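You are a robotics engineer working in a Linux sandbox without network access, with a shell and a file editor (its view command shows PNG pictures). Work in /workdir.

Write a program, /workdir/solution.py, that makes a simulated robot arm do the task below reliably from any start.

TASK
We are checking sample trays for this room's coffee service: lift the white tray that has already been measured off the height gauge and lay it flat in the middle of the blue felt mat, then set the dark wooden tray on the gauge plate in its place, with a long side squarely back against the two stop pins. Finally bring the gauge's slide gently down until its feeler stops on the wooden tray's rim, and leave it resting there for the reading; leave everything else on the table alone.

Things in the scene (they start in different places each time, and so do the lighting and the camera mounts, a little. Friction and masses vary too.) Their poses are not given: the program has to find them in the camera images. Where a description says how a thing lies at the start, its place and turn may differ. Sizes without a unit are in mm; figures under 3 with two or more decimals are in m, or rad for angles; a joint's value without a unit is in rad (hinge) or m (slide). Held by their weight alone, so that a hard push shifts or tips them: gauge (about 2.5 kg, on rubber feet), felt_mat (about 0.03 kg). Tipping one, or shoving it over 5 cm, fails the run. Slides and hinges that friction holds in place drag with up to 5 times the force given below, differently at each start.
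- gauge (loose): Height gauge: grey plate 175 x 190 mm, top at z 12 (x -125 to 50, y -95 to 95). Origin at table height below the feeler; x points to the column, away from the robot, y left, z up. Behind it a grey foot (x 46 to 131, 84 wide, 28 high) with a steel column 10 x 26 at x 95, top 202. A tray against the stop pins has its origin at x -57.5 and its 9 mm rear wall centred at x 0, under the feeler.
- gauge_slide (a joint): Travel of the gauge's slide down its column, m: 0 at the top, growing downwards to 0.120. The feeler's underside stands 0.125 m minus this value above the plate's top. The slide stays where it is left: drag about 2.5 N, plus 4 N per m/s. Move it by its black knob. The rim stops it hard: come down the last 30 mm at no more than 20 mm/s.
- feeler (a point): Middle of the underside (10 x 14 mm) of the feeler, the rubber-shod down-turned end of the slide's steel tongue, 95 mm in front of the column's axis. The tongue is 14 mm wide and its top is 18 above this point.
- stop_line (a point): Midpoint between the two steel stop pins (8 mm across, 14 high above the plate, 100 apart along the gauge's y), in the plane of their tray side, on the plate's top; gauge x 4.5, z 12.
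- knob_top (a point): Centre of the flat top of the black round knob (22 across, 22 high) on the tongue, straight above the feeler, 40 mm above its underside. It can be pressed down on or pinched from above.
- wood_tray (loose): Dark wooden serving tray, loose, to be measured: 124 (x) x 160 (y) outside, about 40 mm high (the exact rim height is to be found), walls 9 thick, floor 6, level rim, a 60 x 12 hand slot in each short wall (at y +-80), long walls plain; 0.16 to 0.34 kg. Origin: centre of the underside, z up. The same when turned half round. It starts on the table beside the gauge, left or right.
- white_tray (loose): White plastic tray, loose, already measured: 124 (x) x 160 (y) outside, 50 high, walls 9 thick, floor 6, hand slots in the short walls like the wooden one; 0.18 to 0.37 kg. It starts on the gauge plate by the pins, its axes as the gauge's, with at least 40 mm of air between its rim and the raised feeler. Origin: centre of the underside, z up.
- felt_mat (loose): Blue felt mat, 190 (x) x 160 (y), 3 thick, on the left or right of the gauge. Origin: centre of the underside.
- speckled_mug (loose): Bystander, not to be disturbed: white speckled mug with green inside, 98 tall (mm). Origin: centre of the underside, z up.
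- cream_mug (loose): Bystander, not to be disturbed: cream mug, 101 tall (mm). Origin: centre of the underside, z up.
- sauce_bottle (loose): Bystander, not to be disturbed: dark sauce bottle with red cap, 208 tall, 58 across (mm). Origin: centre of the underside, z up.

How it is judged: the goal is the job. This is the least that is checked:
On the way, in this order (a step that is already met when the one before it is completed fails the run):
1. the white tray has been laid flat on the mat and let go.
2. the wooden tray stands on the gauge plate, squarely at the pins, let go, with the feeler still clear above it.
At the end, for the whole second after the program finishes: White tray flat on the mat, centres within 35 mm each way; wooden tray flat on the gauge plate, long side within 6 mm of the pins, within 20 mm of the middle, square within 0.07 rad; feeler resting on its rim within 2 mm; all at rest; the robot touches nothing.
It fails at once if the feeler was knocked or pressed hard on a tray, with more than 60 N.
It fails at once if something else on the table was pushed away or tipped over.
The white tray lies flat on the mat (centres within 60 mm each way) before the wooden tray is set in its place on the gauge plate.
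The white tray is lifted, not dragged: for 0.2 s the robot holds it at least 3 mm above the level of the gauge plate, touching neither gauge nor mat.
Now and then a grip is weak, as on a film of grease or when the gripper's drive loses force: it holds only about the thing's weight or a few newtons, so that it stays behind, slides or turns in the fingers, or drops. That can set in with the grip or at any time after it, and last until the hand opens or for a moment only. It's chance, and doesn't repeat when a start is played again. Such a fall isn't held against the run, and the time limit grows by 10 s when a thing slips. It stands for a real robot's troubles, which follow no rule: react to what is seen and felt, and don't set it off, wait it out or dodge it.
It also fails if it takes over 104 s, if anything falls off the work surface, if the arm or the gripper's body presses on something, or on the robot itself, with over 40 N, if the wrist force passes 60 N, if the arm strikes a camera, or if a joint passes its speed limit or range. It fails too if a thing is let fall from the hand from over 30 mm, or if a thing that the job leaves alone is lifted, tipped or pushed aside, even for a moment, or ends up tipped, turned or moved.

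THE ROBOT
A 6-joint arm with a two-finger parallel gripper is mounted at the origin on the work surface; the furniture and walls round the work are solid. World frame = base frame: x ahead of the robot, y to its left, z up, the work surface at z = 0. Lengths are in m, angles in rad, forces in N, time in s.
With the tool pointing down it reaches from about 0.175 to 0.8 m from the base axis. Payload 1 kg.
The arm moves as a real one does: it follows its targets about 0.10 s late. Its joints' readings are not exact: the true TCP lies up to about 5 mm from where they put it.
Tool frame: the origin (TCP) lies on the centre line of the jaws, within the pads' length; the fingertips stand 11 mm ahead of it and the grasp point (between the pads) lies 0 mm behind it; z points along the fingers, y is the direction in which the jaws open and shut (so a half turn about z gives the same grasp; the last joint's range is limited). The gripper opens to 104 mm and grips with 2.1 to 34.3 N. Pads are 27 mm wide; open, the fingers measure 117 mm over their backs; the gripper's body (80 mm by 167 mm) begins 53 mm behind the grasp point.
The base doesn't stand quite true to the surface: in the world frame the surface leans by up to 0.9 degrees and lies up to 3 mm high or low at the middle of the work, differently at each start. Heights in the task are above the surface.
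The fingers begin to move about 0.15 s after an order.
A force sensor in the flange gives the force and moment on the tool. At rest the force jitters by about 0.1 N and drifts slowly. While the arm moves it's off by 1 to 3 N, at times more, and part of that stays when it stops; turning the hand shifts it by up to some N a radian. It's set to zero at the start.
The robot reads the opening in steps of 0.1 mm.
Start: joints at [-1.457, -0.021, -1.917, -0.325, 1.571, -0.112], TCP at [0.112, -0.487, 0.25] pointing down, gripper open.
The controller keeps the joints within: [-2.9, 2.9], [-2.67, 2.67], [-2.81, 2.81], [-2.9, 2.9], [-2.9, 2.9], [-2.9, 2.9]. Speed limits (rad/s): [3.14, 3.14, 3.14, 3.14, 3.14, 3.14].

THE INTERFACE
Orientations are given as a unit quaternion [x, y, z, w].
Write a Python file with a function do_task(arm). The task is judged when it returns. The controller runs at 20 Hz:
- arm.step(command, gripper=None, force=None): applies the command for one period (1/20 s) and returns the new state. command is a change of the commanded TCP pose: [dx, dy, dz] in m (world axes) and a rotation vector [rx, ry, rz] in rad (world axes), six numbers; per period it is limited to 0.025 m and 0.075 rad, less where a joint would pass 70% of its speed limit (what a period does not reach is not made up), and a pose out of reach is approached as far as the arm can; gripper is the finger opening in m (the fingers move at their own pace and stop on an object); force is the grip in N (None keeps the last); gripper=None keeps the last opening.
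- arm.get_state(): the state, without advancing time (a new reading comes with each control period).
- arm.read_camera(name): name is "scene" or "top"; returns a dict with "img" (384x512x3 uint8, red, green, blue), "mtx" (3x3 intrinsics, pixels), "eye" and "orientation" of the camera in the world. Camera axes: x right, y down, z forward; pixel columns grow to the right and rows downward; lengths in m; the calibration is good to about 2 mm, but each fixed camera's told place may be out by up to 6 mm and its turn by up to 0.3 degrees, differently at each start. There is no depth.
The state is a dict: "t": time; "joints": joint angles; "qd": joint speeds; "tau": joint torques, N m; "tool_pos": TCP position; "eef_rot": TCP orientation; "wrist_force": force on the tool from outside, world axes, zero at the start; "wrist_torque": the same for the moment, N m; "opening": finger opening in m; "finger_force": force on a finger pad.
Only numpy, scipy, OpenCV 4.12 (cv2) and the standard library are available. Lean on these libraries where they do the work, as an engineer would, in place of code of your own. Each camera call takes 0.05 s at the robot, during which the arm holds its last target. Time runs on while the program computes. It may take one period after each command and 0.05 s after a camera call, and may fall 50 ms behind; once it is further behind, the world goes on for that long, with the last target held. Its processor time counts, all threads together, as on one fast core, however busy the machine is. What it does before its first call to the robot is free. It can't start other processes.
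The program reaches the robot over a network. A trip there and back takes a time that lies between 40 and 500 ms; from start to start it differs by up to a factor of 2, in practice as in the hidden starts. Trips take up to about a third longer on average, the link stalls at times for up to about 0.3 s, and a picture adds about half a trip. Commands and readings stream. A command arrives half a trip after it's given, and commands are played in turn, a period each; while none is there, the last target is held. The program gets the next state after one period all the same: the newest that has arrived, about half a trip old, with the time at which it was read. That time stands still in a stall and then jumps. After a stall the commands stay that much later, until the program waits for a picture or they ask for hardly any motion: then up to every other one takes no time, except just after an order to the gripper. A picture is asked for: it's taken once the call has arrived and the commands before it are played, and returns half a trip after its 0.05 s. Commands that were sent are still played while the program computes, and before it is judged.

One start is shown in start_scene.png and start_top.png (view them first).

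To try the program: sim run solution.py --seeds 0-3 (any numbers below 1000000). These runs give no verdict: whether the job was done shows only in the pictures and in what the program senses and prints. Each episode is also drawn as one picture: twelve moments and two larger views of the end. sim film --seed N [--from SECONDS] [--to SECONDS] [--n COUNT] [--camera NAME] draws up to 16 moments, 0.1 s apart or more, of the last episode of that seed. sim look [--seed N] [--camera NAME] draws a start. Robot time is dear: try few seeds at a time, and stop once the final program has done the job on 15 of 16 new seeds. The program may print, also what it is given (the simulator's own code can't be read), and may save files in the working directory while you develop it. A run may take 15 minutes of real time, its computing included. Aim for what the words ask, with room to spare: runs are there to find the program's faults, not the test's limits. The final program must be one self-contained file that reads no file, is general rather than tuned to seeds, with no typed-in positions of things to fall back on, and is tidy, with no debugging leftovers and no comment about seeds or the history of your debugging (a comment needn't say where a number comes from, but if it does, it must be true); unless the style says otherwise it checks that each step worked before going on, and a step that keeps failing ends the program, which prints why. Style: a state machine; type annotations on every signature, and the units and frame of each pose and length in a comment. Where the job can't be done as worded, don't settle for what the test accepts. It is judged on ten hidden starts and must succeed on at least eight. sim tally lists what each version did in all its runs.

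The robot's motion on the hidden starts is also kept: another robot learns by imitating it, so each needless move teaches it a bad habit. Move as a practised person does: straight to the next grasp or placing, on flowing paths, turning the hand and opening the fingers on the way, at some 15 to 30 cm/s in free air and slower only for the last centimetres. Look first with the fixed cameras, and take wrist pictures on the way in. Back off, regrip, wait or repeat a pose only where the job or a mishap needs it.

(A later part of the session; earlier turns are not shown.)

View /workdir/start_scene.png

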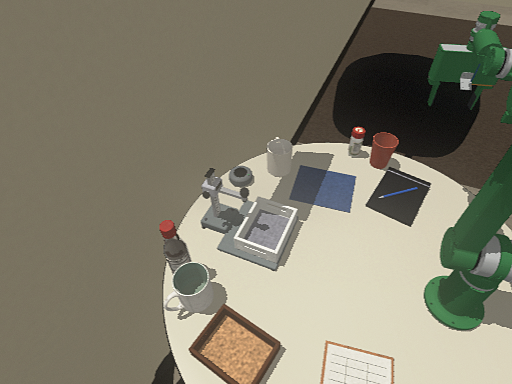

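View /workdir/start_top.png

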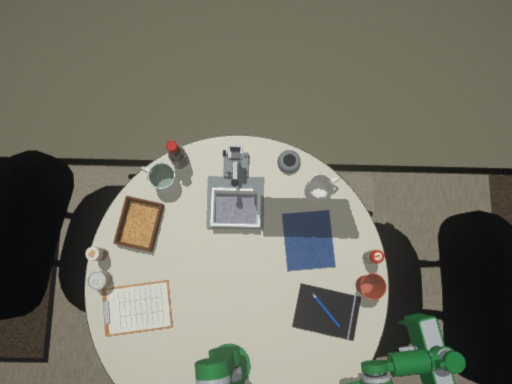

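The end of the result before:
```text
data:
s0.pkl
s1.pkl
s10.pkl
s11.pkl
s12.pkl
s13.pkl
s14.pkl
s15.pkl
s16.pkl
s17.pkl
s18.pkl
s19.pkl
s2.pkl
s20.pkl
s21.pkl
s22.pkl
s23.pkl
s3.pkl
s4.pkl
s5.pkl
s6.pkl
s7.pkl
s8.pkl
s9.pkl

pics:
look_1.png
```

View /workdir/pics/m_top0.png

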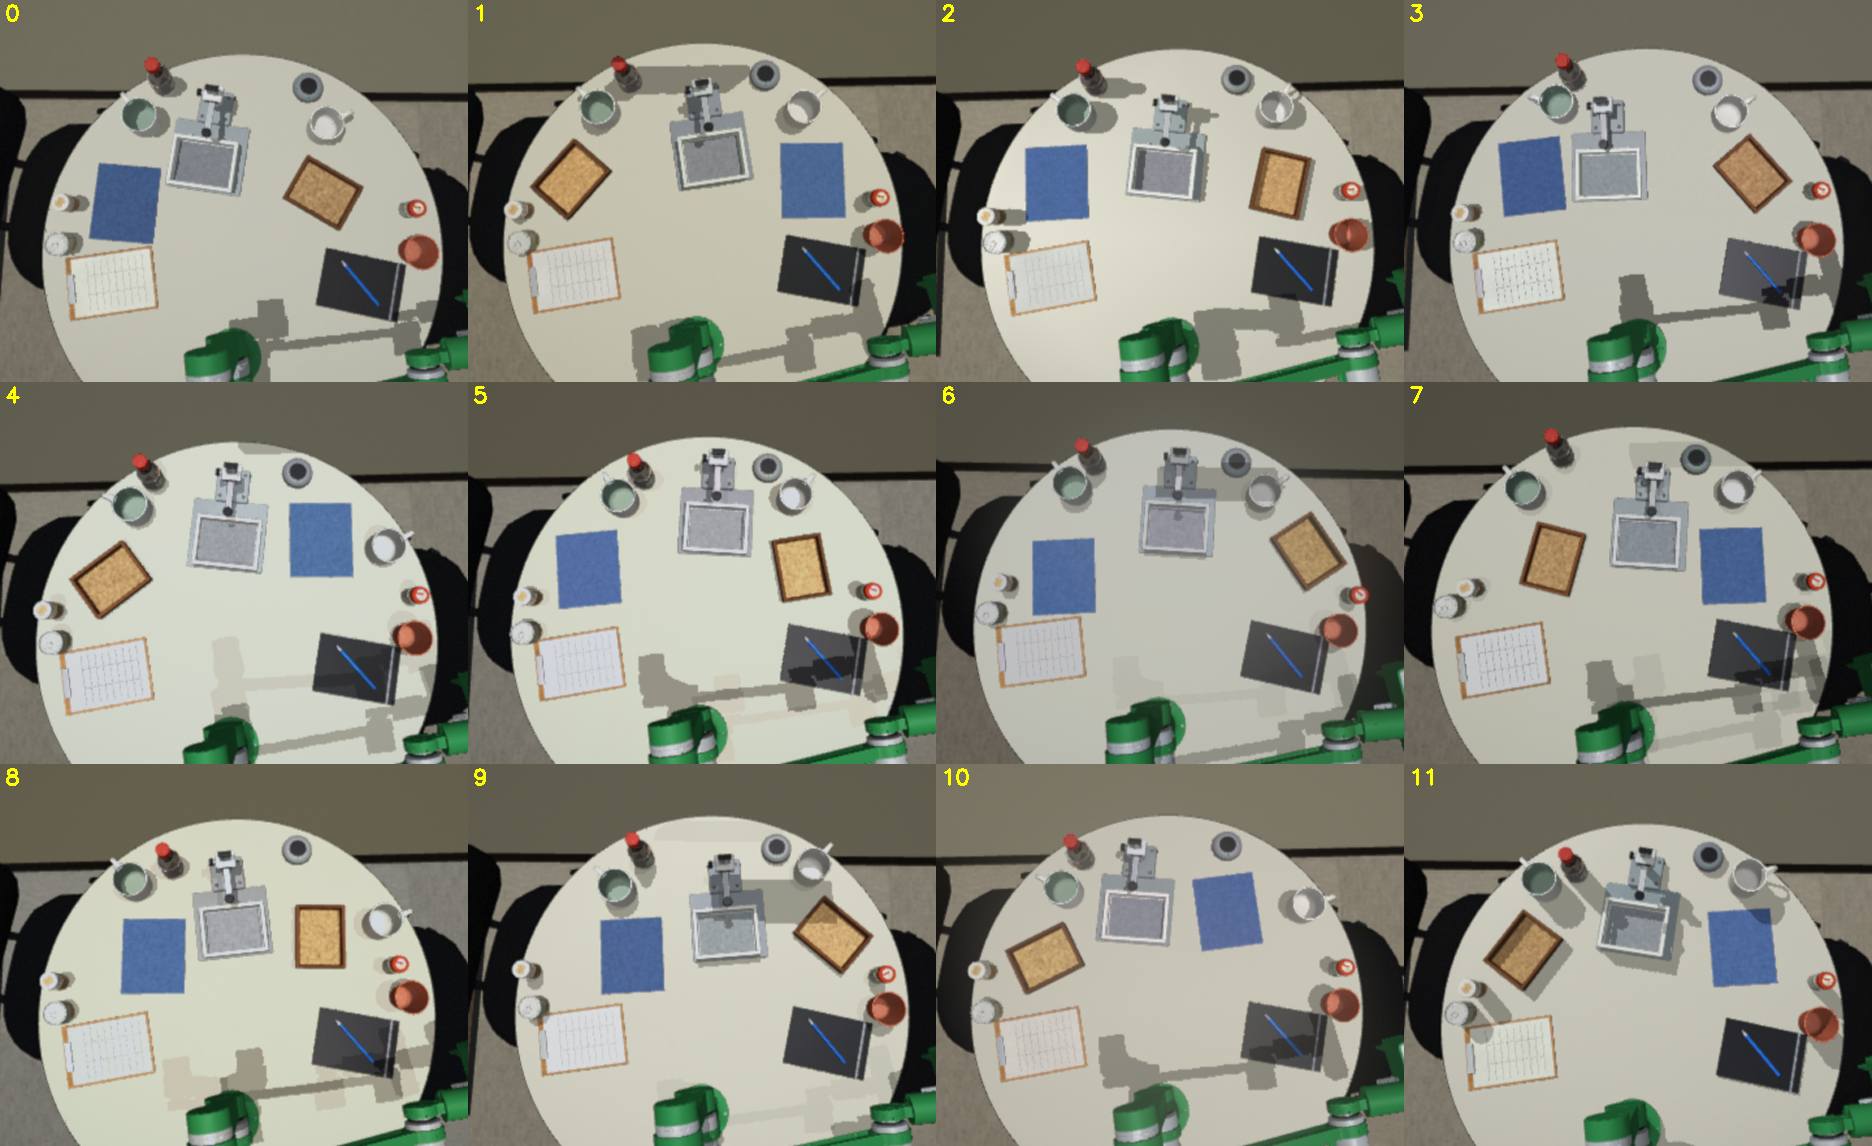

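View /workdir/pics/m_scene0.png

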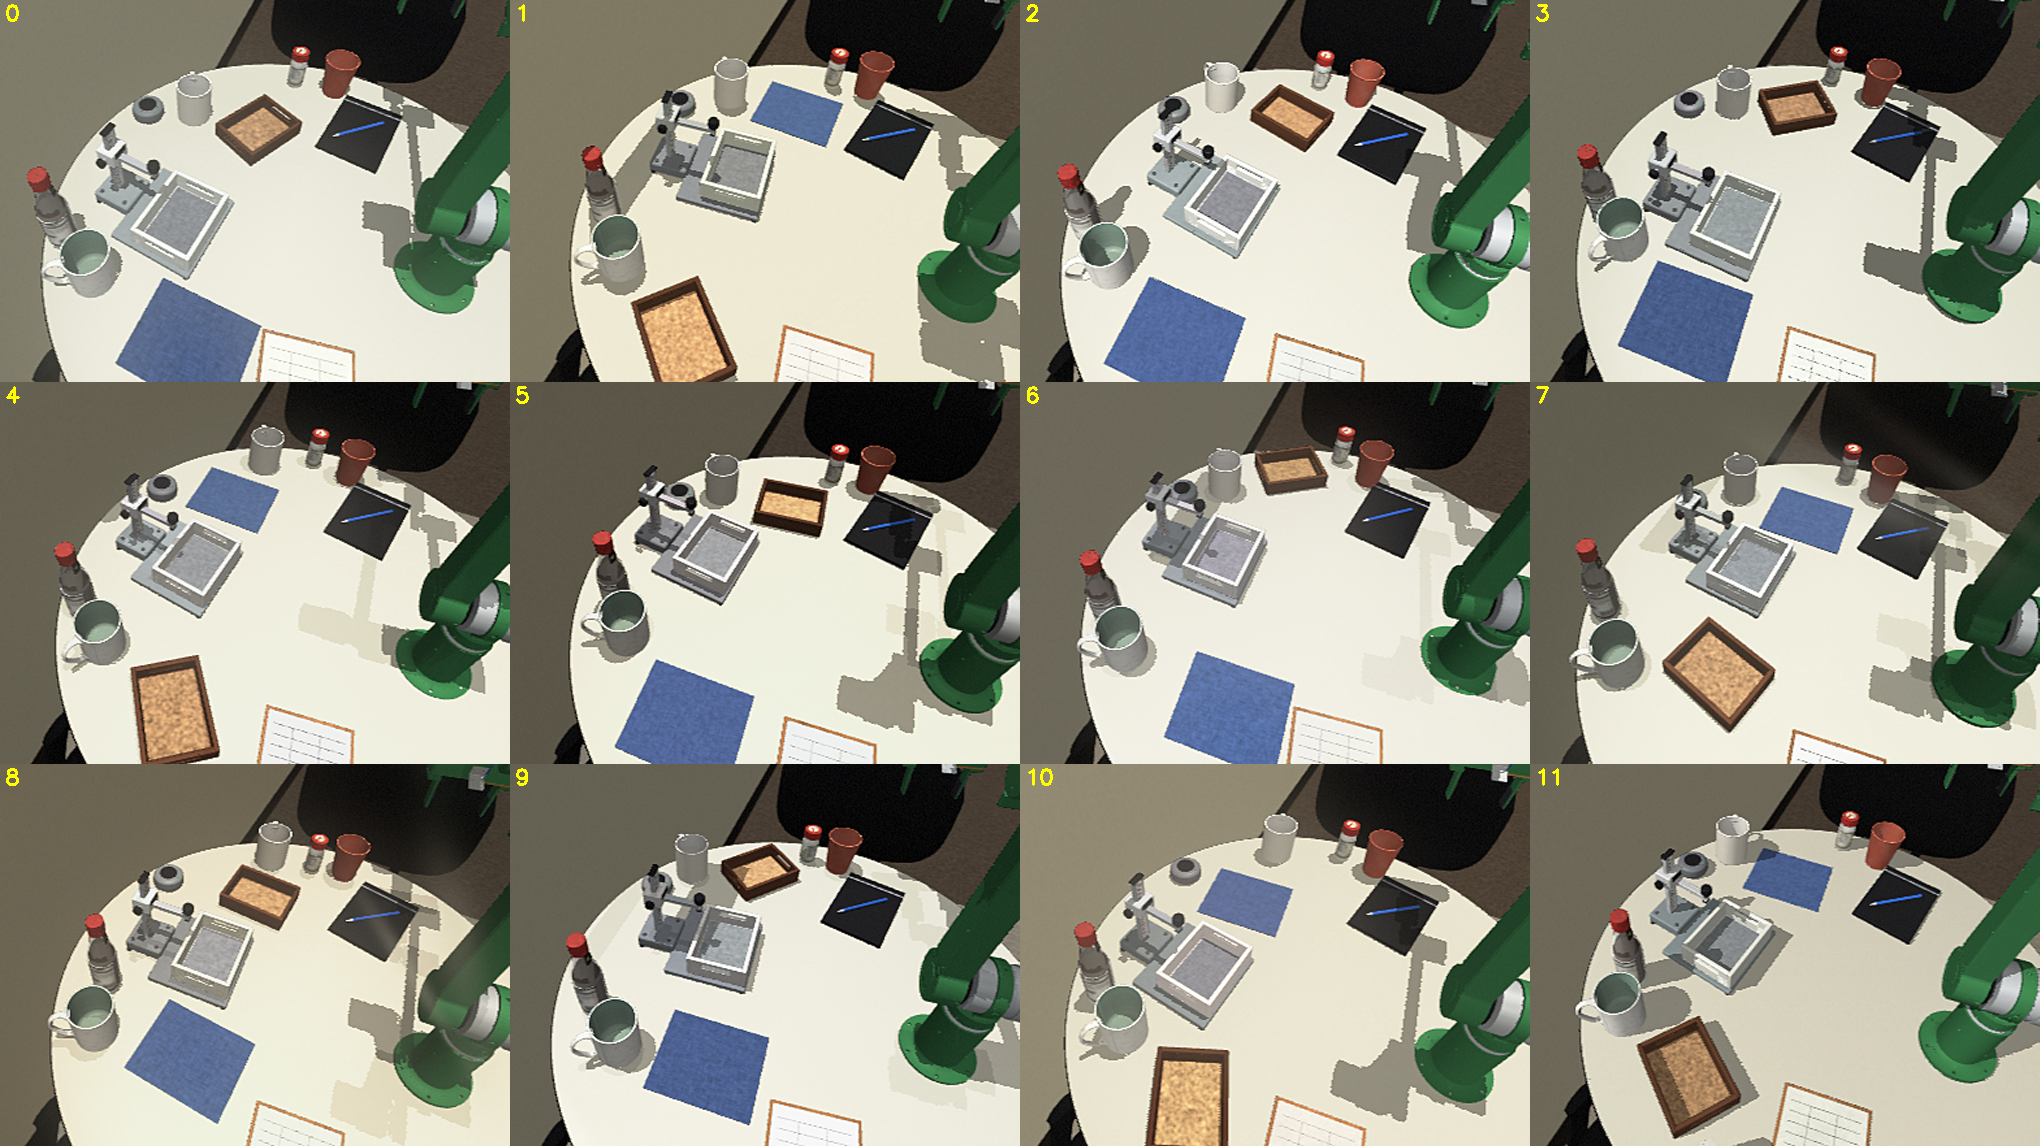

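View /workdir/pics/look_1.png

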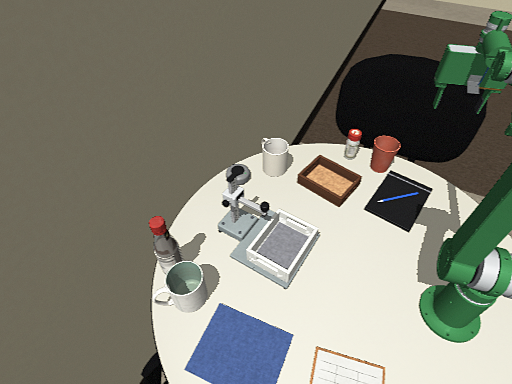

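```bash
cd /workdir; cat > z.py <<'E'
import pickle,cv2,numpy as np
from scipy.spatial.transform import Rotation as R
rows=[]
for cam,h in (('top',55),('scene',70)):
    ims=[]
    for s in (0,1,11):
        c=pickle.load(open(f'data/s{s}.pkl','rb'))[cam]
        p=c['mtx']@R.from_quat(c['orientation']).inv().apply(np.array([.53,0,.05])-c['eye']);u,v=(p[:2]/p[2]).astype(int)
        ims.append(cv2.resize(c['img'][v-h:v+h,u-h:u+h,::-1],(660,660),interpolation=cv2.INTER_CUBIC))
    rows.append(np.hstack(ims))
cv2.imwrite('pics/z.png',np.vstack(rows))
E
python z.py
```

View /workdir/pics/z.png

View /workdir/pics/m_top1.png

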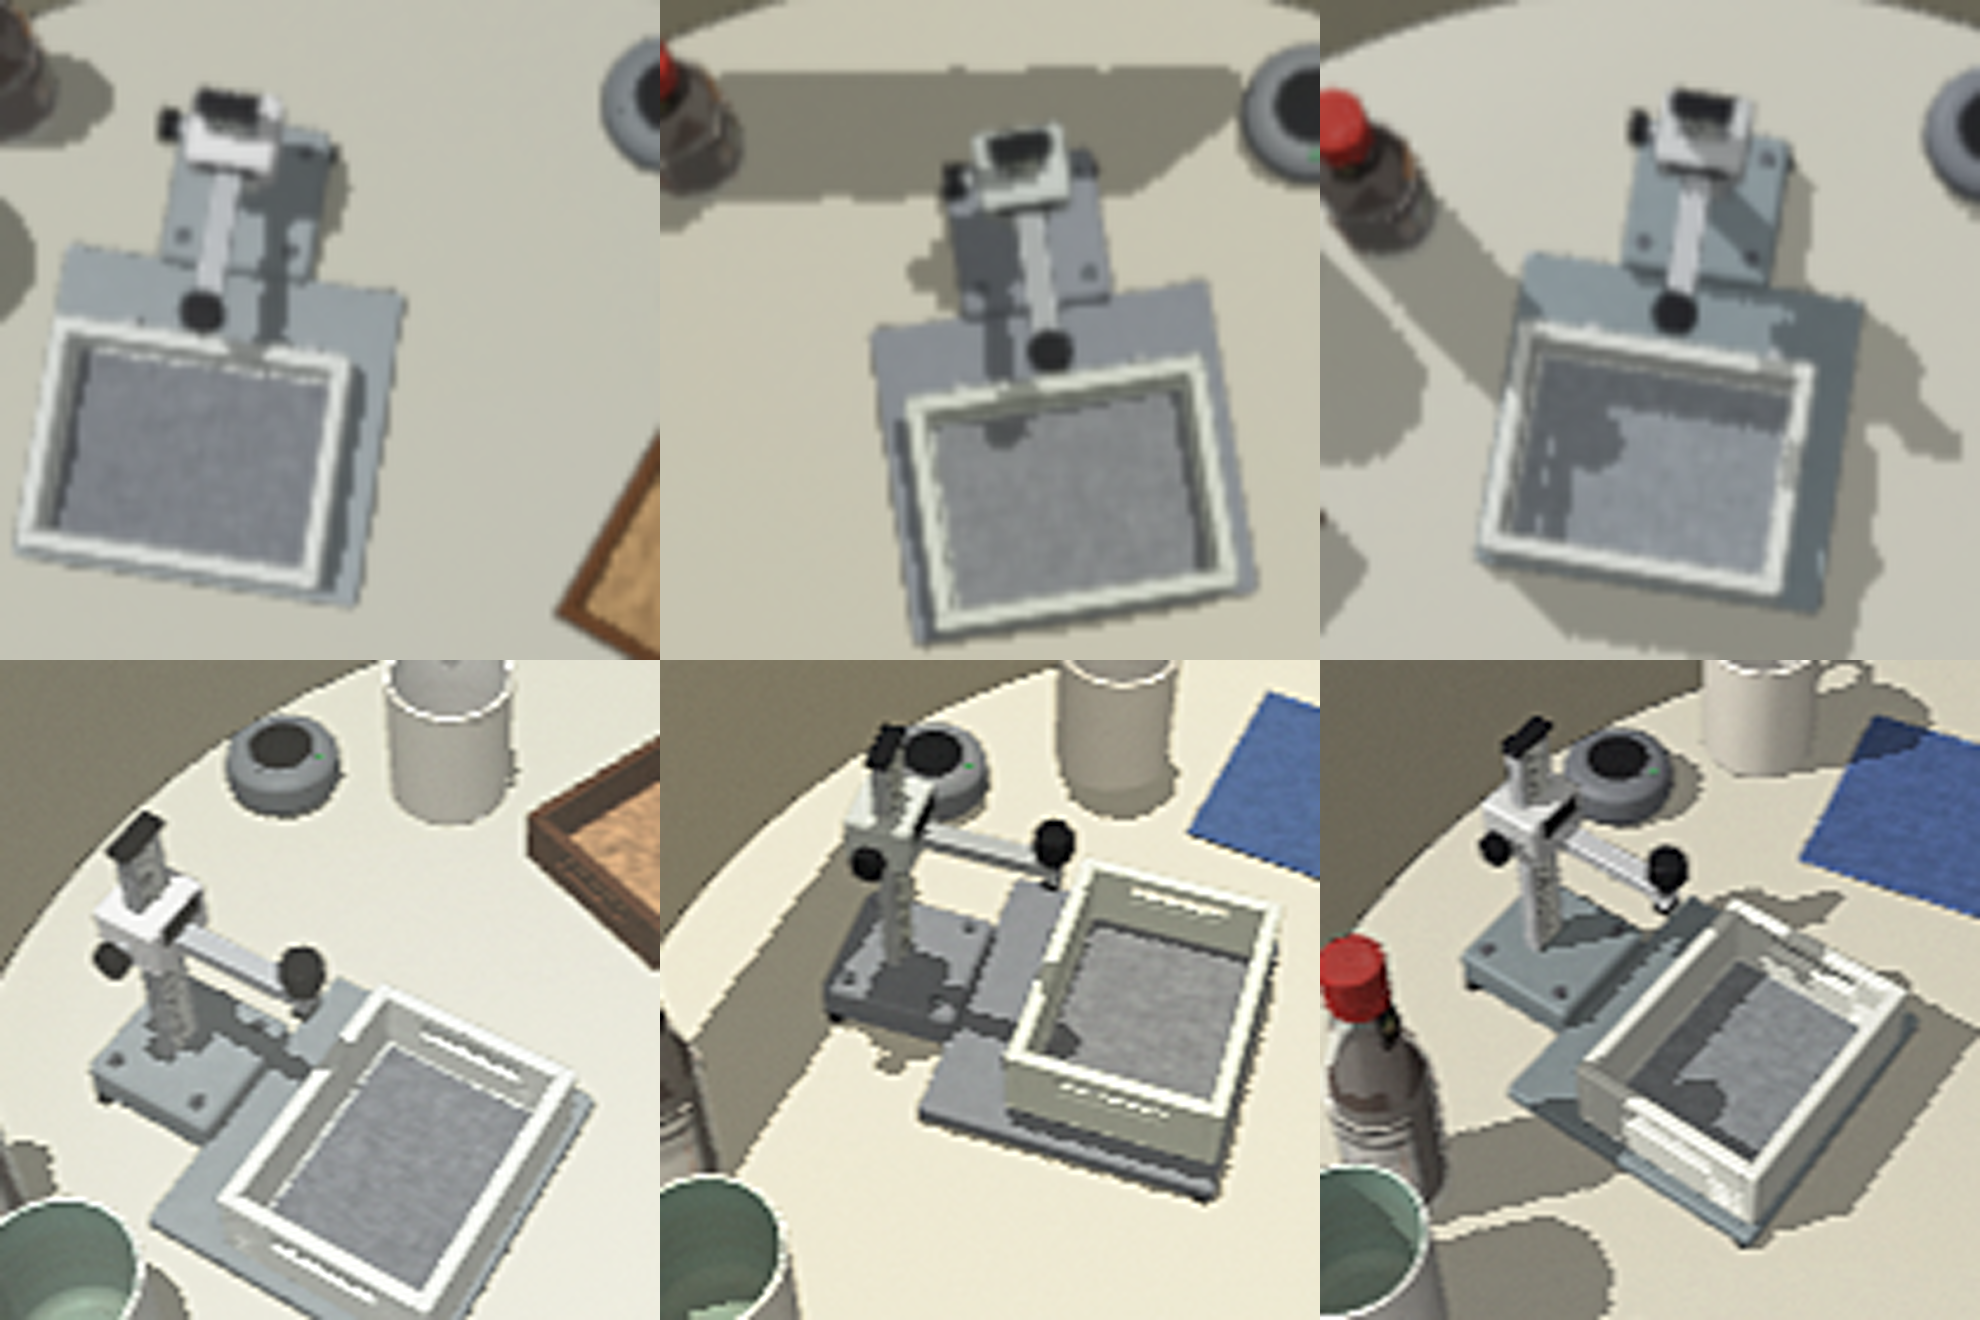

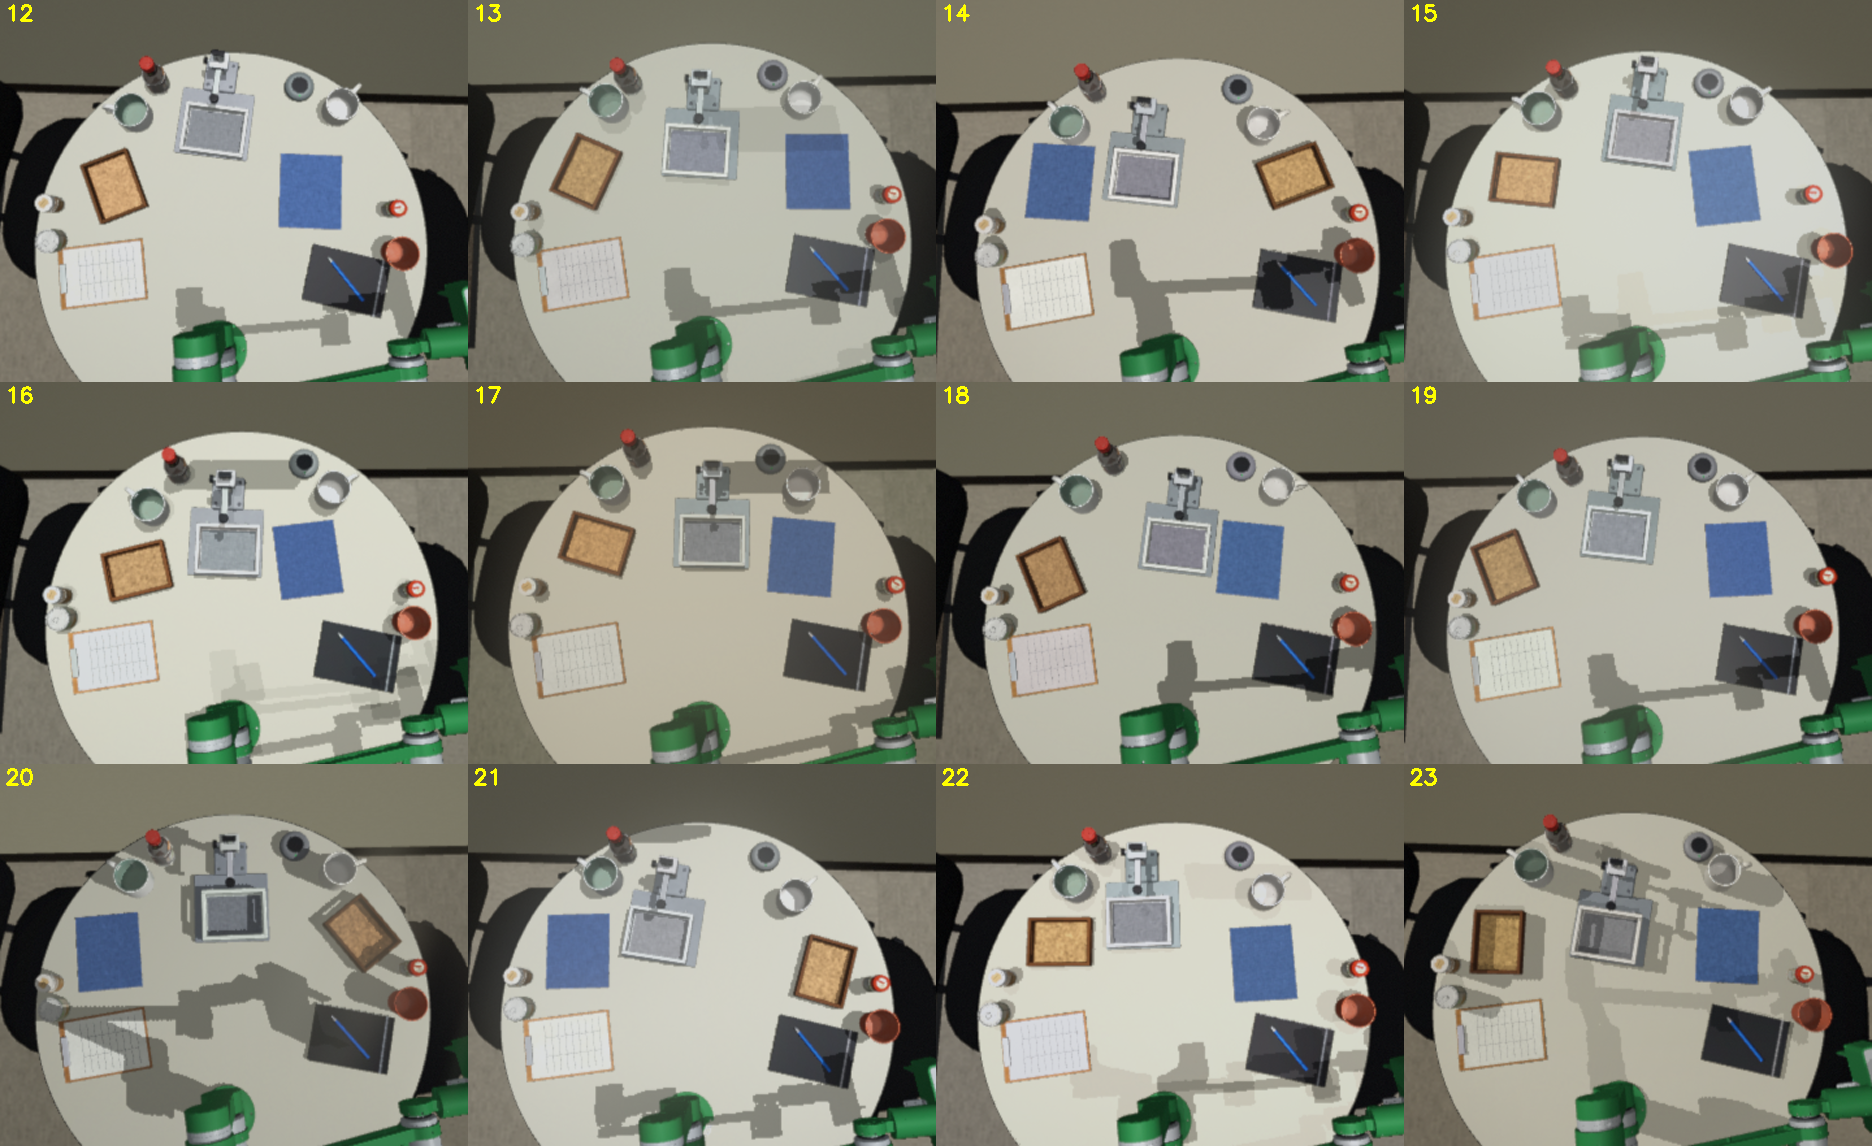

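```bash
cd /workdir; cat > head.py <<'E'
"""Swap the trays on a height gauge, then lower the gauge's feeler onto the new tray.

Units are m, rad, s and N. Positions are in the world frame (the robot's base, z up)
unless a comment names another frame.

A *pose* is [x, y, z, yaw] in the world frame:
  - of a thing: its origin, and the heading of its x axis;
  - of the hand: the TCP, and the heading of the jaws' axis, fingers pointing down.

The trays are wider than the jaws open, so each is pinched in the middle of a long wall.
The cameras give the places; every height of contact and the stop pins are found by touch.
"""
from __future__ import annotations

import itertools
from collections import Counter, deque
from dataclasses import dataclass
from enum import Enum, auto
from typing import Any, Callable, NamedTuple, Sequence

import cv2
import numpy as np
from scipy.ndimage import map_coordinates
from scipy.optimize import minimize
from scipy.spatial.transform import Rotation

Array = np.ndarray

# Things: lengths in m, each in the thing's own frame.
TRAY_HALF = np.array([0.062, 0.080])
WALL = 0.009
WALL_X = TRAY_HALF[0] - WALL / 2  # from a tray's centre to the middle of a long wall
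WHITE_HEIGHT = 0.050
WOOD_HEIGHT = 0.040  # nominal
MAT_HALF = np.array([0.095, 0.080])
MAT_TOP = 0.003
PLATE_X = (-0.125, 0.050)
PLATE_HALF_Y = 0.095
PLATE_TOP = 0.012
FOOT_X = (0.046, 0.131)
FOOT_HALF_Y = 0.042
FOOT_TOP = 0.028
KNOB_RADIUS = 0.011
KNOB_HEIGHT = 0.022
KNOB_OVER_FEELER = 0.040
FEELER_RAISED = (0.090, 0.125)  # least and greatest start height above the plate

# Overhead map of the surface within reach: world x and y limits and cell size, m.
MAP_X, MAP_Y, MAP_CELL = (0.10, 0.82), (-0.60, 0.60), 0.003


class StepFailed(Exception):
    """A step did not work and cannot be mended; the message says why."""


# ---------------------------------------------------------------- geometry

def to_world(pose: Array, points: Array | Sequence[float]) -> Array:
    """Points (..., 3) given in the frame of `pose`, in the world frame; m."""
    c, s = np.cos(pose[3]), np.sin(pose[3])
    return np.asarray(points) @ np.array([[c, s, 0], [-s, c, 0], [0, 0, 1]]) + pose[:3]


def to_local(pose: Array, points: Array) -> Array:
    """World points (..., 3) in the frame of `pose`; m."""
    return to_world(np.array([0, 0, 0, -pose[3]]), points - pose[:3])


def shifted(pose: Array, x: float = 0.0, y: float = 0.0, z: float = 0.0) -> Array:
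    """`pose` moved along its own axes; m."""
    return np.append(to_world(pose, [x, y, z]), pose[3])


def at_height(pose: Array, z: float) -> Array:
    """`pose` at the world height z, m."""
    return np.array([pose[0], pose[1], z, pose[3]])


def nearest_turn(yaw: float, reference: float, period: float = np.pi) -> float:
    """The angle equal to `yaw` modulo `period` that lies nearest to `reference`; rad."""
    return yaw + period * round((reference - yaw) / period)


# ---------------------------------------------------------------- vision

class View:
    """One calibrated picture. `correction` (world, m) is added to the camera's told place."""

    def __init__(self, shot: dict[str, Any], correction: Array) -> None:
        self.rgb = np.asarray(shot["img"], np.float32)
        self.eye = np.asarray(shot["eye"]) + correction
        self.matrix = shot["mtx"] @ Rotation.from_quat(shot["orientation"]).as_matrix().T

    def project(self, points: Array) -> Array:
        """Pixels (column, row) of world points (..., 3), m."""
        rays = (points - self.eye) @ self.matrix.T
        return rays[..., :2] / rays[..., 2:]

    def sample(self, channel: Array, points: Array) -> Array:
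        """Values of a one-channel image of this view at world points (..., 3), m."""
        pixels = self.project(points)
        return map_coordinates(channel, [pixels[..., 1], pixels[..., 0]], order=1, mode="nearest")

    def overhead(self, z: float) -> Array:
        """The picture laid on the level plane at height z (m): columns run along x, rows along y."""
        corner = np.array([MAP_X[0], MAP_Y[0], z]) - self.eye
        warp = self.matrix @ np.column_stack([[MAP_CELL, 0, 0], [0, MAP_CELL, 0], corner])
        size = round(np.ptp(MAP_X) / MAP_CELL), round(np.ptp(MAP_Y) / MAP_CELL)
        return cv2.warpPerspective(self.rgb, warp, size, borderMode=cv2.BORDER_REPLICATE,
                                   flags=cv2.INTER_LINEAR | cv2.WARP_INVERSE_MAP)


def map_to_world(cell: Sequence[float]) -> Array:
    """World x, y (m) of an overhead map's cell (column, row)."""
    return np.array([MAP_X[0], MAP_Y[0]]) + MAP_CELL * np.asarray(cell)


def outline_probes(low: Sequence[float], high: Sequence[float], top: float,
                   bottom: float | None = None, eye: Array | None = None) -> Array:
    """Point pairs (2, n, 3) just outside and just inside a box's outline; box frame, m.

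    The box spans `low` to `high` in x, y. The outline follows its top edges; given the
    camera's `eye`, it follows the bottom edge of those sides that face the camera.
    """
    reach, spacing = 0.002, 0.005
    pairs = []
    for axis, (sign, bound) in itertools.product((0, 1), ((-1, low), (1, high))):
        along = np.arange(low[1 - axis] + spacing, high[1 - axis] - spacing / 2, spacing)
        faces_eye = eye is not None and sign * (eye[axis] - bound[axis]) > 0
        side = np.empty((2, len(along), 3))
        side[..., axis] = bound[axis] + sign * reach * np.array([[1], [-1]])
        side[..., 1 - axis] = along
        side[..., 2] = bottom if faces_eye else top
        pairs.append(side)
    return np.concatenate(pairs, axis=1)


def white_probes(eye: Array) -> Array:
    """The white rim is brighter than what lies on either side of it."""
    outer = outline_probes(-TRAY_HALF, TRAY_HALF, WHITE_HEIGHT)
    inner = outline_probes(WALL - TRAY_HALF, TRAY_HALF - WALL, WHITE_HEIGHT)
    return np.concatenate([outer[::-1], inner], axis=1)


def wood_probes(eye: Array, height: float = WOOD_HEIGHT) -> Array:
    """The wooden tray, `height` (m) tall, is darker than its surroundings."""
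    return outline_probes(-TRAY_HALF, TRAY_HALF, height, 0.0, eye)


def mat_probes(eye: Array) -> Array:
    """The mat is darker than the table."""
    return outline_probes(-MAT_HALF, MAT_HALF, MAT_TOP, 0.0, eye)


def gauge_probes(eye: Array) -> Array:
    """The gauge's plate and foot are darker than the table."""
    underside = 0.003
    plate = outline_probes((PLATE_X[0], -PLATE_HALF_Y), (PLATE_X[1], PLATE_HALF_Y),
                           PLATE_TOP, underside, eye)
    foot = outline_probes((FOOT_X[0], -FOOT_HALF_Y), (FOOT_X[1], FOOT_HALF_Y),
                          FOOT_TOP, underside, eye)
    at_foot = (plate[0, :, 0] > FOOT_X[0]) & (np.abs(plate[0, :, 1]) < FOOT_HALF_Y)
    return np.concatenate([plate[:, ~at_foot], foot[:, foot[0, :, 0] > PLATE_X[1]]], axis=1)


class Model(NamedTuple):
    """How a thing looks: pairs of points of which the first is the brighter in one colour."""
    probes: Callable[[Array], Array]  # camera's place -> pairs; both in the thing's frame, m
    colour: int  # 0 red, 1 green, 2 blue


WHITE, WOOD = Model(white_probes, 1), Model(wood_probes, 2)
MAT, GAUGE = Model(mat_probes, 0), Model(gauge_probes, 0)


def contrasts(model: Model, view: View, pose: Array, probes: Array | None = None) -> Array:
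    """Brightness step across each of the model's edge probes when it stands at `pose`."""
    if probes is None:
        probes = model.probes(to_local(pose, view.eye))
    bright, dark = view.sample(view.rgb[..., model.colour], to_world(pose, probes))
    return bright - dark


def support(model: Model, view: View, pose: Array) -> float:
    """Share of the model's outline at `pose` that shows as an edge in the picture."""
    return float(np.mean(contrasts(model, view, pose) > 10))


def fit(model: Model, views: Sequence[View], guess: Array, search: float = 0.0) -> Array:
    """Refine x, y and yaw of a pose on the pictures' edges, looking up to `search` (m) away."""
    probes = [model.probes(to_local(guess, view.eye)) for view in views]
    unit = np.array([[0.003, 0, 0, 0], [0, 0.003, 0, 0], [0, 0, 0, 0.03]])  # m, m, rad

    def cost(change: Array) -> float:
        pose = guess + change @ unit
        return -sum(float(np.arcsinh(contrasts(model, view, pose, pairs) / 30).mean())
                    for view, pairs in zip(views, probes))

    steps = np.arange(-round(search / 0.003), round(search / 0.003) + 1.0)
    start = min((np.array([x, y, 0]) for x in steps for y in steps), key=cost)
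    simplex = start + np.vstack([np.zeros(3), 0.6 * np.eye(3)])
    best = minimize(cost, start, method="Nelder-Mead",
                    options={"initial_simplex": simplex, "xatol": 0.03, "fatol": 1e-3})
    return guess + best.x @ unit


def match_rectangle(evidence: Array, bands: Sequence[tuple[Array, float]]) -> tuple[Array, float]:
    """Best pose (z = 0) and correlation of nested rectangles in an overhead map.

    `bands` lists half sizes (m) with their grey values, outermost first.
    """
    radius = round((np.hypot(*bands[0][0]) + 0.006) / MAP_CELL)
    x, y = MAP_CELL * np.array(np.meshgrid(*2 * [np.arange(-radius, radius + 1)]))
    best_pose, best_score = np.zeros(4), -np.inf
    for yaw in np.radians(np.arange(-90, 90, 5)):
        along = np.abs(x * np.cos(yaw) + y * np.sin(yaw))
        across = np.abs(y * np.cos(yaw) - x * np.sin(yaw))
        template = np.zeros(x.shape, np.float32)
        for half, value in bands:
            template[(along <= half[0]) & (across <= half[1])] = value
        scores = cv2.matchTemplate(evidence, template / template.clip(0).sum(), cv2.TM_CCORR)
        _, score, _, cell = cv2.minMaxLoc(scores)
        if score > best_score:
            best_pose, best_score = np.array([*map_to_world(np.add(cell, radius)), 0, yaw]), score
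    return best_pose, best_score


def find_patch(name: str, mask: Array, half: Array) -> Array:
    """Rough pose of the rectangle of half size `half` (m) that an overhead mask shows."""
    pose, score = match_rectangle(mask.astype(np.float32), [(half + 0.009, -1), (half, 1)])
    if score < 0.5:
        raise StepFailed(f"the {name} is not to be seen")
    return pose


def find_mat(top: View) -> Array:
    """Pose of the blue mat."""
    red, green, blue = cv2.split(top.overhead(MAT_TOP))
    mask = (blue > 1.3 * red + 4) & (blue > 1.15 * green)
    return fit(MAT, [top], find_patch("mat", mask, MAT_HALF), 0.006)


def find_wood(top: View, z: float) -> Array:
    """Pose of the wooden tray, taken to stand at height z (m)."""
    hue, saturation, _ = cv2.split(cv2.cvtColor(top.overhead(z + WOOD_HEIGHT / 2), cv2.COLOR_RGB2HSV))
    mask = (hue > 8) & (hue < 50) & (saturation > 0.33)
    return fit(WOOD, [top], at_height(find_patch("wooden tray", mask, TRAY_HALF + 0.002), z), 0.006)


def find_white(top: View, z: float) -> Array:
    """Pose of the white tray, taken to stand at height z (m), from its thin bright rim."""
    whiteness = top.overhead(z + WHITE_HEIGHT).min(axis=2)
    ridges = cv2.morphologyEx(whiteness, cv2.MORPH_TOPHAT,
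                              cv2.getStructuringElement(cv2.MORPH_ELLIPSE, (7, 7)))
    bands = [(TRAY_HALF + WALL, -0.3), (TRAY_HALF, 1), (TRAY_HALF - WALL, -0.3),
             (TRAY_HALF - 2 * WALL, 0)]
    pose, score = match_rectangle(np.tanh(ridges / 25), bands)
    if score < 0.3:
        raise StepFailed("the white tray is not to be seen")
    return fit(WHITE, [top], at_height(pose, z), 0.003)

E
cat > tv.py <<'E'
import pickle,time,sys
from head import *
np.set_printoptions(precision=1,suppress=True,linewidth=200)
ims=[]
for s in range(24):
    d=pickle.load(open(f'data/s{s}.pkl','rb'))
    top,sc=View(d['top'],np.zeros(3)),View(d['scene'],np.zeros(3))
    t=time.process_time()
    w=find_white(top,PLATE_TOP);m=find_mat(top);o=find_wood(top,0)
    g=fit(GAUGE,[top],shifted(w,WALL_X+.003,0,-PLATE_TOP),.012)
    w2=fit(WHITE,[sc],w,.018)
    t=time.process_time()-t
    dd=w2-w;dd[3]=0
    g2=fit(GAUGE,[sc],g+dd,.003);o2=fit(WOOD,[sc],o+dd,.006);m2=fit(MAT,[sc],m+dd,.006)
    print(s,'%.2f %.2f'%(d['state']['t'],t),'g',g*1e3,'w-in-g',to_local(g,w[:3])[:2]*1e3,'%.0f'%((w-g)[3]*1e3),'|',*[((b-a)*1e3)[[0,1,3]] for a,b in((w,w2),(g,g2),(o,o2),(m,m2))],np.array([support(M,v,p) for M,v,p in((WHITE,top,w),(WHITE,sc,w2),(GAUGE,top,g),(GAUGE,sc,g2),(WOOD,top,o),(MAT,top,m))]))
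E
python tv.py; python -c "
import cv2;i=cv2.imread('pics/look_1.png');cv2.imwrite('pics/z.png',cv2.resize(i[0:140,400:512],None,fx=6,fy=6,interpolation=cv2.INTER_CUBIC))"
```

View /workdir/pics/z.png

```text
0 0.66 0.11 g [ 522.2   62.2    0.  -140.1] w-in-g [-58.4   8.9] -2 | [-8.8 -2.4 -6.5] [-8.7 -0.2 -7.9] [-9.  -1.1  3.7] [-8.9 -3.9  0.7] [1.  1.  0.8 0.9 1.  1. ]
1 0.70 0.10 g [502.5 -30.4   0.  134.1] w-in-g [-58.2  -1.8] -3 | [ 6.9 -3.6  5.4] [ 6.  -2.5 12.4] [ 7.  -5.6  0.2] [ 7.7 -3.3  9.3] [1.  0.9 0.9 0.8 1.  1. ]
2 0.62 0.10 g [ 486.8    1.4    0.  -125.2] w-in-g [-59.2   3.7] -7 | [-8.6  8.7  5.4] [-8.   7.2 12.1] [-7.1 14.1 -0.2] [-8.   3.6  7.6] [1.  0.8 0.8 0.9 1.  1. ]
3 0.60 0.09 g [478.1  67.2   0.   21.7] w-in-g [-60.4  -0.5] -5 | [1.4 8.4 1.4] [2.4 8.3 8.2] [  3.    9.9 -13.2] [ 1.9  7.2 -5.1] [1.  0.9 0.9 0.8 1.  1. ]
4 0.73 0.09 g [ 537.4   -6.4    0.  -130.9] w-in-g [-59.1  -0.9] -8 | [ 5.3 -4.6 12.7] [ 5.2 -2.2 11.4] [ 2.7 -2.1 11.9] [ 7.3 -7.1  8.4] [1.  0.9 0.9 0.8 1.  1. ]
5 0.86 0.09 g [558.  -49.1   0.  -71.8] w-in-g [-60.4  -2.9] -8 | [6.  0.1 7.5] [ 5.7  0.8 13.5] [6.8 2.9 6.4] [ 3.9 -1.3  7.3] [1.  0.9 0.9 0.9 1.  1. ]
6 0.66 0.09 g [544.4 -38.2   0.  -35. ] w-in-g [-57.9   2.6] -2 | [5.1 0.7 3.5] [4.9 2.3 1. ] [ 3.9  0.9 19.6] [4.4 0.2 2.2] [1.  1.  0.9 0.8 1.  1. ]
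7 0.78 0.09 g [510.8 -64.9   0.  -81.6] w-in-g [-60.2   5.2] 9 | [-7.   3.2 -2.8] [-7.3  3.8 -1.5] [-5.   1.7 -6. ] [-8.1  6.2 -6.1] [1.  0.9 0.9 0.9 1.  1. ]
8 0.89 0.09 g [511.7 -10.7   0.   81.2] w-in-g [-58.5  -1.5] 1 | [5.8 1.3 5. ] [6.3 1.7 5.1] [ 7.3 -0.8  3.9] [5.8 0.9 7.2] [1.  1.  0.9 0.9 1.  1. ]
9 0.79 0.09 g [503.2 -55.7   0.   78.6] w-in-g [-58.4   6.7] 11 | [-10.3   2.9   9.4] [-10.9   3.5  17.7] [-9.4  2.4  0.6] [-10.8   1.9   9.2] [1.  1.  0.9 0.8 1.  1. ]
10 0.91 0.09 g [ 537.1   57.3    0.  -107.9] w-in-g [-58.5  -6.5] 8 | [ 0.1 -0.7 -1.6] [0.5 0.3 2.2] [ 1.3 -1.4 -1. ] [ 0.2 -0.7  1.4] [1.  1.  0.9 0.8 1.  1. ]
11 0.85 0.09 g [ 522.2  -12.9    0.  -145.4] w-in-g [-59.3   6.7] -2 | [ 3.8  3.6 -2.5] [4.  1.6 9.2] [3.5 3.  2. ] [ 4.6  1.1 -2.9] [1.  1.  0.9 0.9 1.  1. ]
12 0.62 0.10 g [595.5  33.7   0.  -95.1] w-in-g [-60.7  -3.7] -13 | [-0.5 -4.7  3.7] [-0.9 -4.4 -3.7] [-1.7 -3.4 -3.2] [ 0.2 -6.2 -5.8] [1.  1.  0.9 0.9 1.  1. ]
13 0.86 0.10 g [545.9   1.1   0.  -80.9] w-in-g [-74.7   5.8] -6 | [-7.3 -2.   3.1] [-13.1  -0.5   7.4] [-7.6 -2.3  2.5] [-7.7 -2.4  5.2] [1.  1.  0.7 0.5 1.  1. ]
14 0.82 0.10 g [ 496.9   61.1    0.  -131.2] w-in-g [-60.5  -6.9] 7 | [ 2.2  0.  -4.8] [ 2.8  0.3 -5.3] [ 2.3  1.1 -4.7] [ 3.  -0.4 -6.1] [1.  1.  0.9 0.8 1.  1. ]
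15 0.97 0.10 g [ 573.5  -15.7    0.  -137.2] w-in-g [-59.3  -6.6] -3 | [-4.5 -0.5 -6.8] [-4.1 -0.8  0.7] [-1.4 -4.  -8.5] [-4.2  3.9 -3.4] [1.  0.9 0.9 0.9 1.  1. ]
16 0.65 0.10 g [490.4  12.7   0.  -46.2] w-in-g [-58.8  -6.8] 12 | [ 3.9 11.2  0.4] [ 4.1 12.   4.5] [ 4.8 10.8 -2.3] [ 3.7 11.9 -3.8] [1.  1.  0.9 0.8 1.  1. ]
17 0.74 0.10 g [505.8 -29.9   0.  -36. ] w-in-g [-59.9  -1.9] -5 | [10.3 -0.1  7.1] [11.   0.3 -0.5] [10.5 -1.6  8.6] [11.2 -0.1  4.5] [1.  0.9 0.9 0.8 1.  1. ]
18 0.72 0.10 g [ 509.5  -18.7    0.  -124.6] w-in-g [-59.5   1.4] -1 | [-2.6 -3.2 -5.6] [-2.1 -3.9 -4.6] [ -2.3  -2.  -11.7] [-2.5 -2.8 -9.3] [1.  1.  0.9 0.8 1.  1. ]
19 0.65 0.09 g [ 549.2   35.3    0.  -131.1] w-in-g [-60.1   2.4] 2 | [-6.5 -4.6  0.2] [-6.3 -4.4  2.2] [-7.1 -5.4 -4.9] [-6.6 -4.7 -3.6] [1.  1.  0.9 0.8 1.  1. ]
20 0.73 0.09 g [540.1 -23.7   0.   14.7] w-in-g [-60.6  -7. ] 3 | [-0.1  1.1 -2.5] [  0.2   1.2 -11.4] [ -0.7  -1.6 -13.5] [ 1.3  3.9 -5.6] [1.  1.  0.8 0.8 1.  1. ]
21 0.62 0.09 g [508.7  73.    0.  -99.5] w-in-g [-56.8  11.9] -35 | [-3.  -9.2  5.5] [ -2.5  -5.4 -13.8] [ -1.4 -13.2   4.4] [-3.8 -8.5  4.7] [1.  1.  0.7 0.9 1.  1. ]
22 0.72 0.10 g [539.6  63.6   0.   40.4] w-in-g [-58.9   8.5] 11 | [-7.4  8.   2. ] [-7.3  8.  14.7] [-6.8  6.2  1.9] [-5.7  7.7  7. ] [1.  0.9 0.8 0.9 1.  1. ]
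23 0.79 0.09 g [ 495.5   26.5    0.  -131.5] w-in-g [-74.5   5. ] 3 | [-4.7  5.   6.9] [-9.1  3.6  7.1] [-6.   4.8 -7.7] [-3.6  2.4 -0.4] [1.  1.  0.6 0.5 1.  1. ]
```

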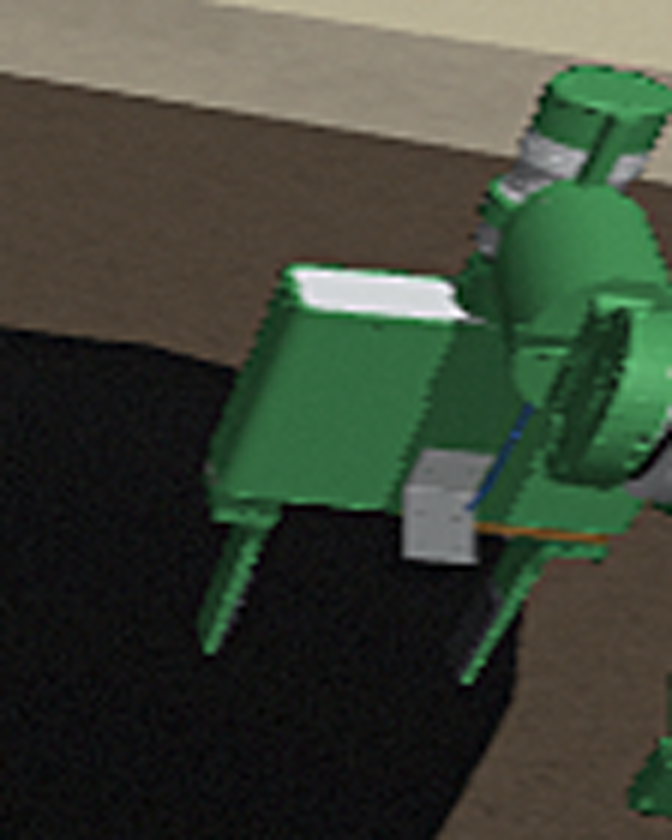

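```bash
cd /workdir; cat > z.py <<'E'
import pickle
from head import *
rows=[]
x,y=np.meshgrid(np.linspace(-.12,.12,480),np.linspace(.12,-.12,480))
P=np.stack([x,y,0*x+.005],-1)
for cam in ('top','scene'):
    ims=[]
    for s in (0,11,20,2):
        v=View(pickle.load(open(f'data/s{s}.pkl','rb'))[cam],np.zeros(3))
        im=np.dstack([v.sample(v.rgb[...,c],P) for c in (2,1,0)]).astype(np.uint8).copy()
        cv2.circle(im,(240,240),140,(0,0,255));ims.append(im)
    rows.append(np.hstack(ims))
cv2.imwrite('pics/z.png',np.vstack(rows))
E
python z.py
```

View /workdir/pics/z.png

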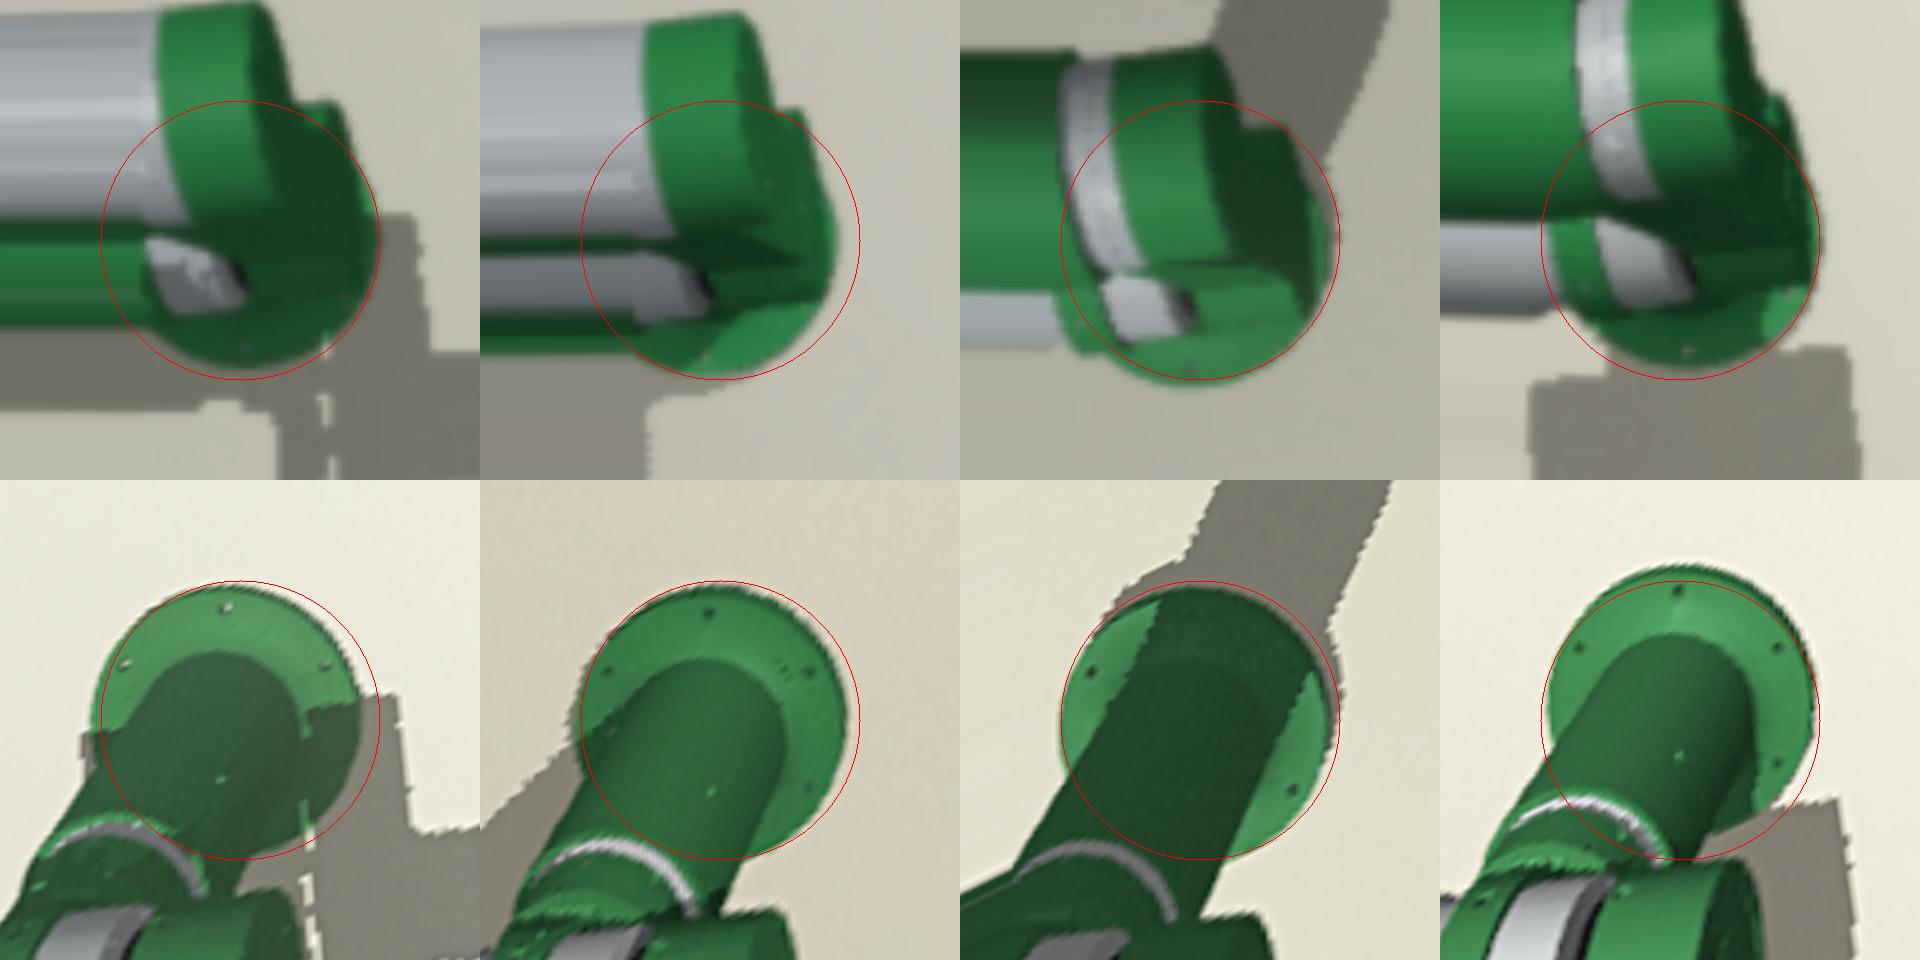

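```bash
cd /workdir; cat > tb.py <<'E'
import pickle
from head import *
np.set_printoptions(precision=1,suppress=True,linewidth=200)
D=[pickle.load(open(f'data/s{s}.pkl','rb')) for s in range(24)]
W=[]
for d in D:
    top,sc=View(d['top'],np.zeros(3)),View(d['scene'],np.zeros(3))
    w=find_white(top,PLATE_TOP);W.append((top,sc,w,fit(WHITE,[sc],w,.018)))
for r,z in ((.066,.003),(.067,.003),(.068,.003),(.067,0),(.067,.006)):
    a=np.linspace(0,2*np.pi,90,endpoint=False)
    pr=np.stack([np.c_[(r+k)*np.cos(a),(r+k)*np.sin(a),0*a+z] for k in(.002,-.002)])
    B=Model(lambda e:pr,0);o=[]
    for top,sc,w,w2 in W:
        b1,b2=[fit(B,[v],np.zeros(4),.015) for v in(top,sc)]
        o.append(np.r_[b1[:2],b2[:2],(w2-w)[:2],(w2-b2-w+b1)[:2]]*1e3)
    o=np.array(o);print(r,z,o.mean(0),o.std(0),abs(o).max(0))
E
python tb.py
```

```text
0.066 0.003 [ 0.2  0.8 -0.1  2.2 -0.9  0.8 -0.5 -0.6] [3.5 4.2 3.5 3.8 5.8 4.8 2.2 2.6] [ 7.3  7.9  6.9 10.4 10.3 11.2  5.7  6.2]
0.067 0.003 [-0.5  1.9 -0.6  0.9 -0.9  0.8 -0.8  1.8] [3.7 4.3 3.5 3.8 5.8 4.8 2.3 2.3] [ 8.3  8.5  7.   9.4 10.3 11.2  6.   7. ]
0.068 0.003 [-1.1  2.9 -0.9  0.3 -0.9  0.8 -1.1  3.4] [3.7 4.2 3.5 3.7 5.8 4.8 2.1 2.3] [ 9.1  9.2  7.3  8.1 10.3 11.2  5.9  7.9]
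0.067 0 [-1.   1.8 -1.5 -0.8 -0.9  0.8 -0.3  3.4] [3.7 4.2 3.5 3.7 5.8 4.8 2.3 2.3] [ 8.6  8.5  8.3  8.4 10.3 11.2  5.6  8.6]
0.067 0.006 [ 0.   1.9  0.3  2.6 -0.9  0.8 -1.2  0.1] [3.7 4.2 3.5 3.8 5.8 4.8 2.3 2.3] [ 8.2  8.5  6.3 10.9 10.3 11.2  6.5  5.1]
```

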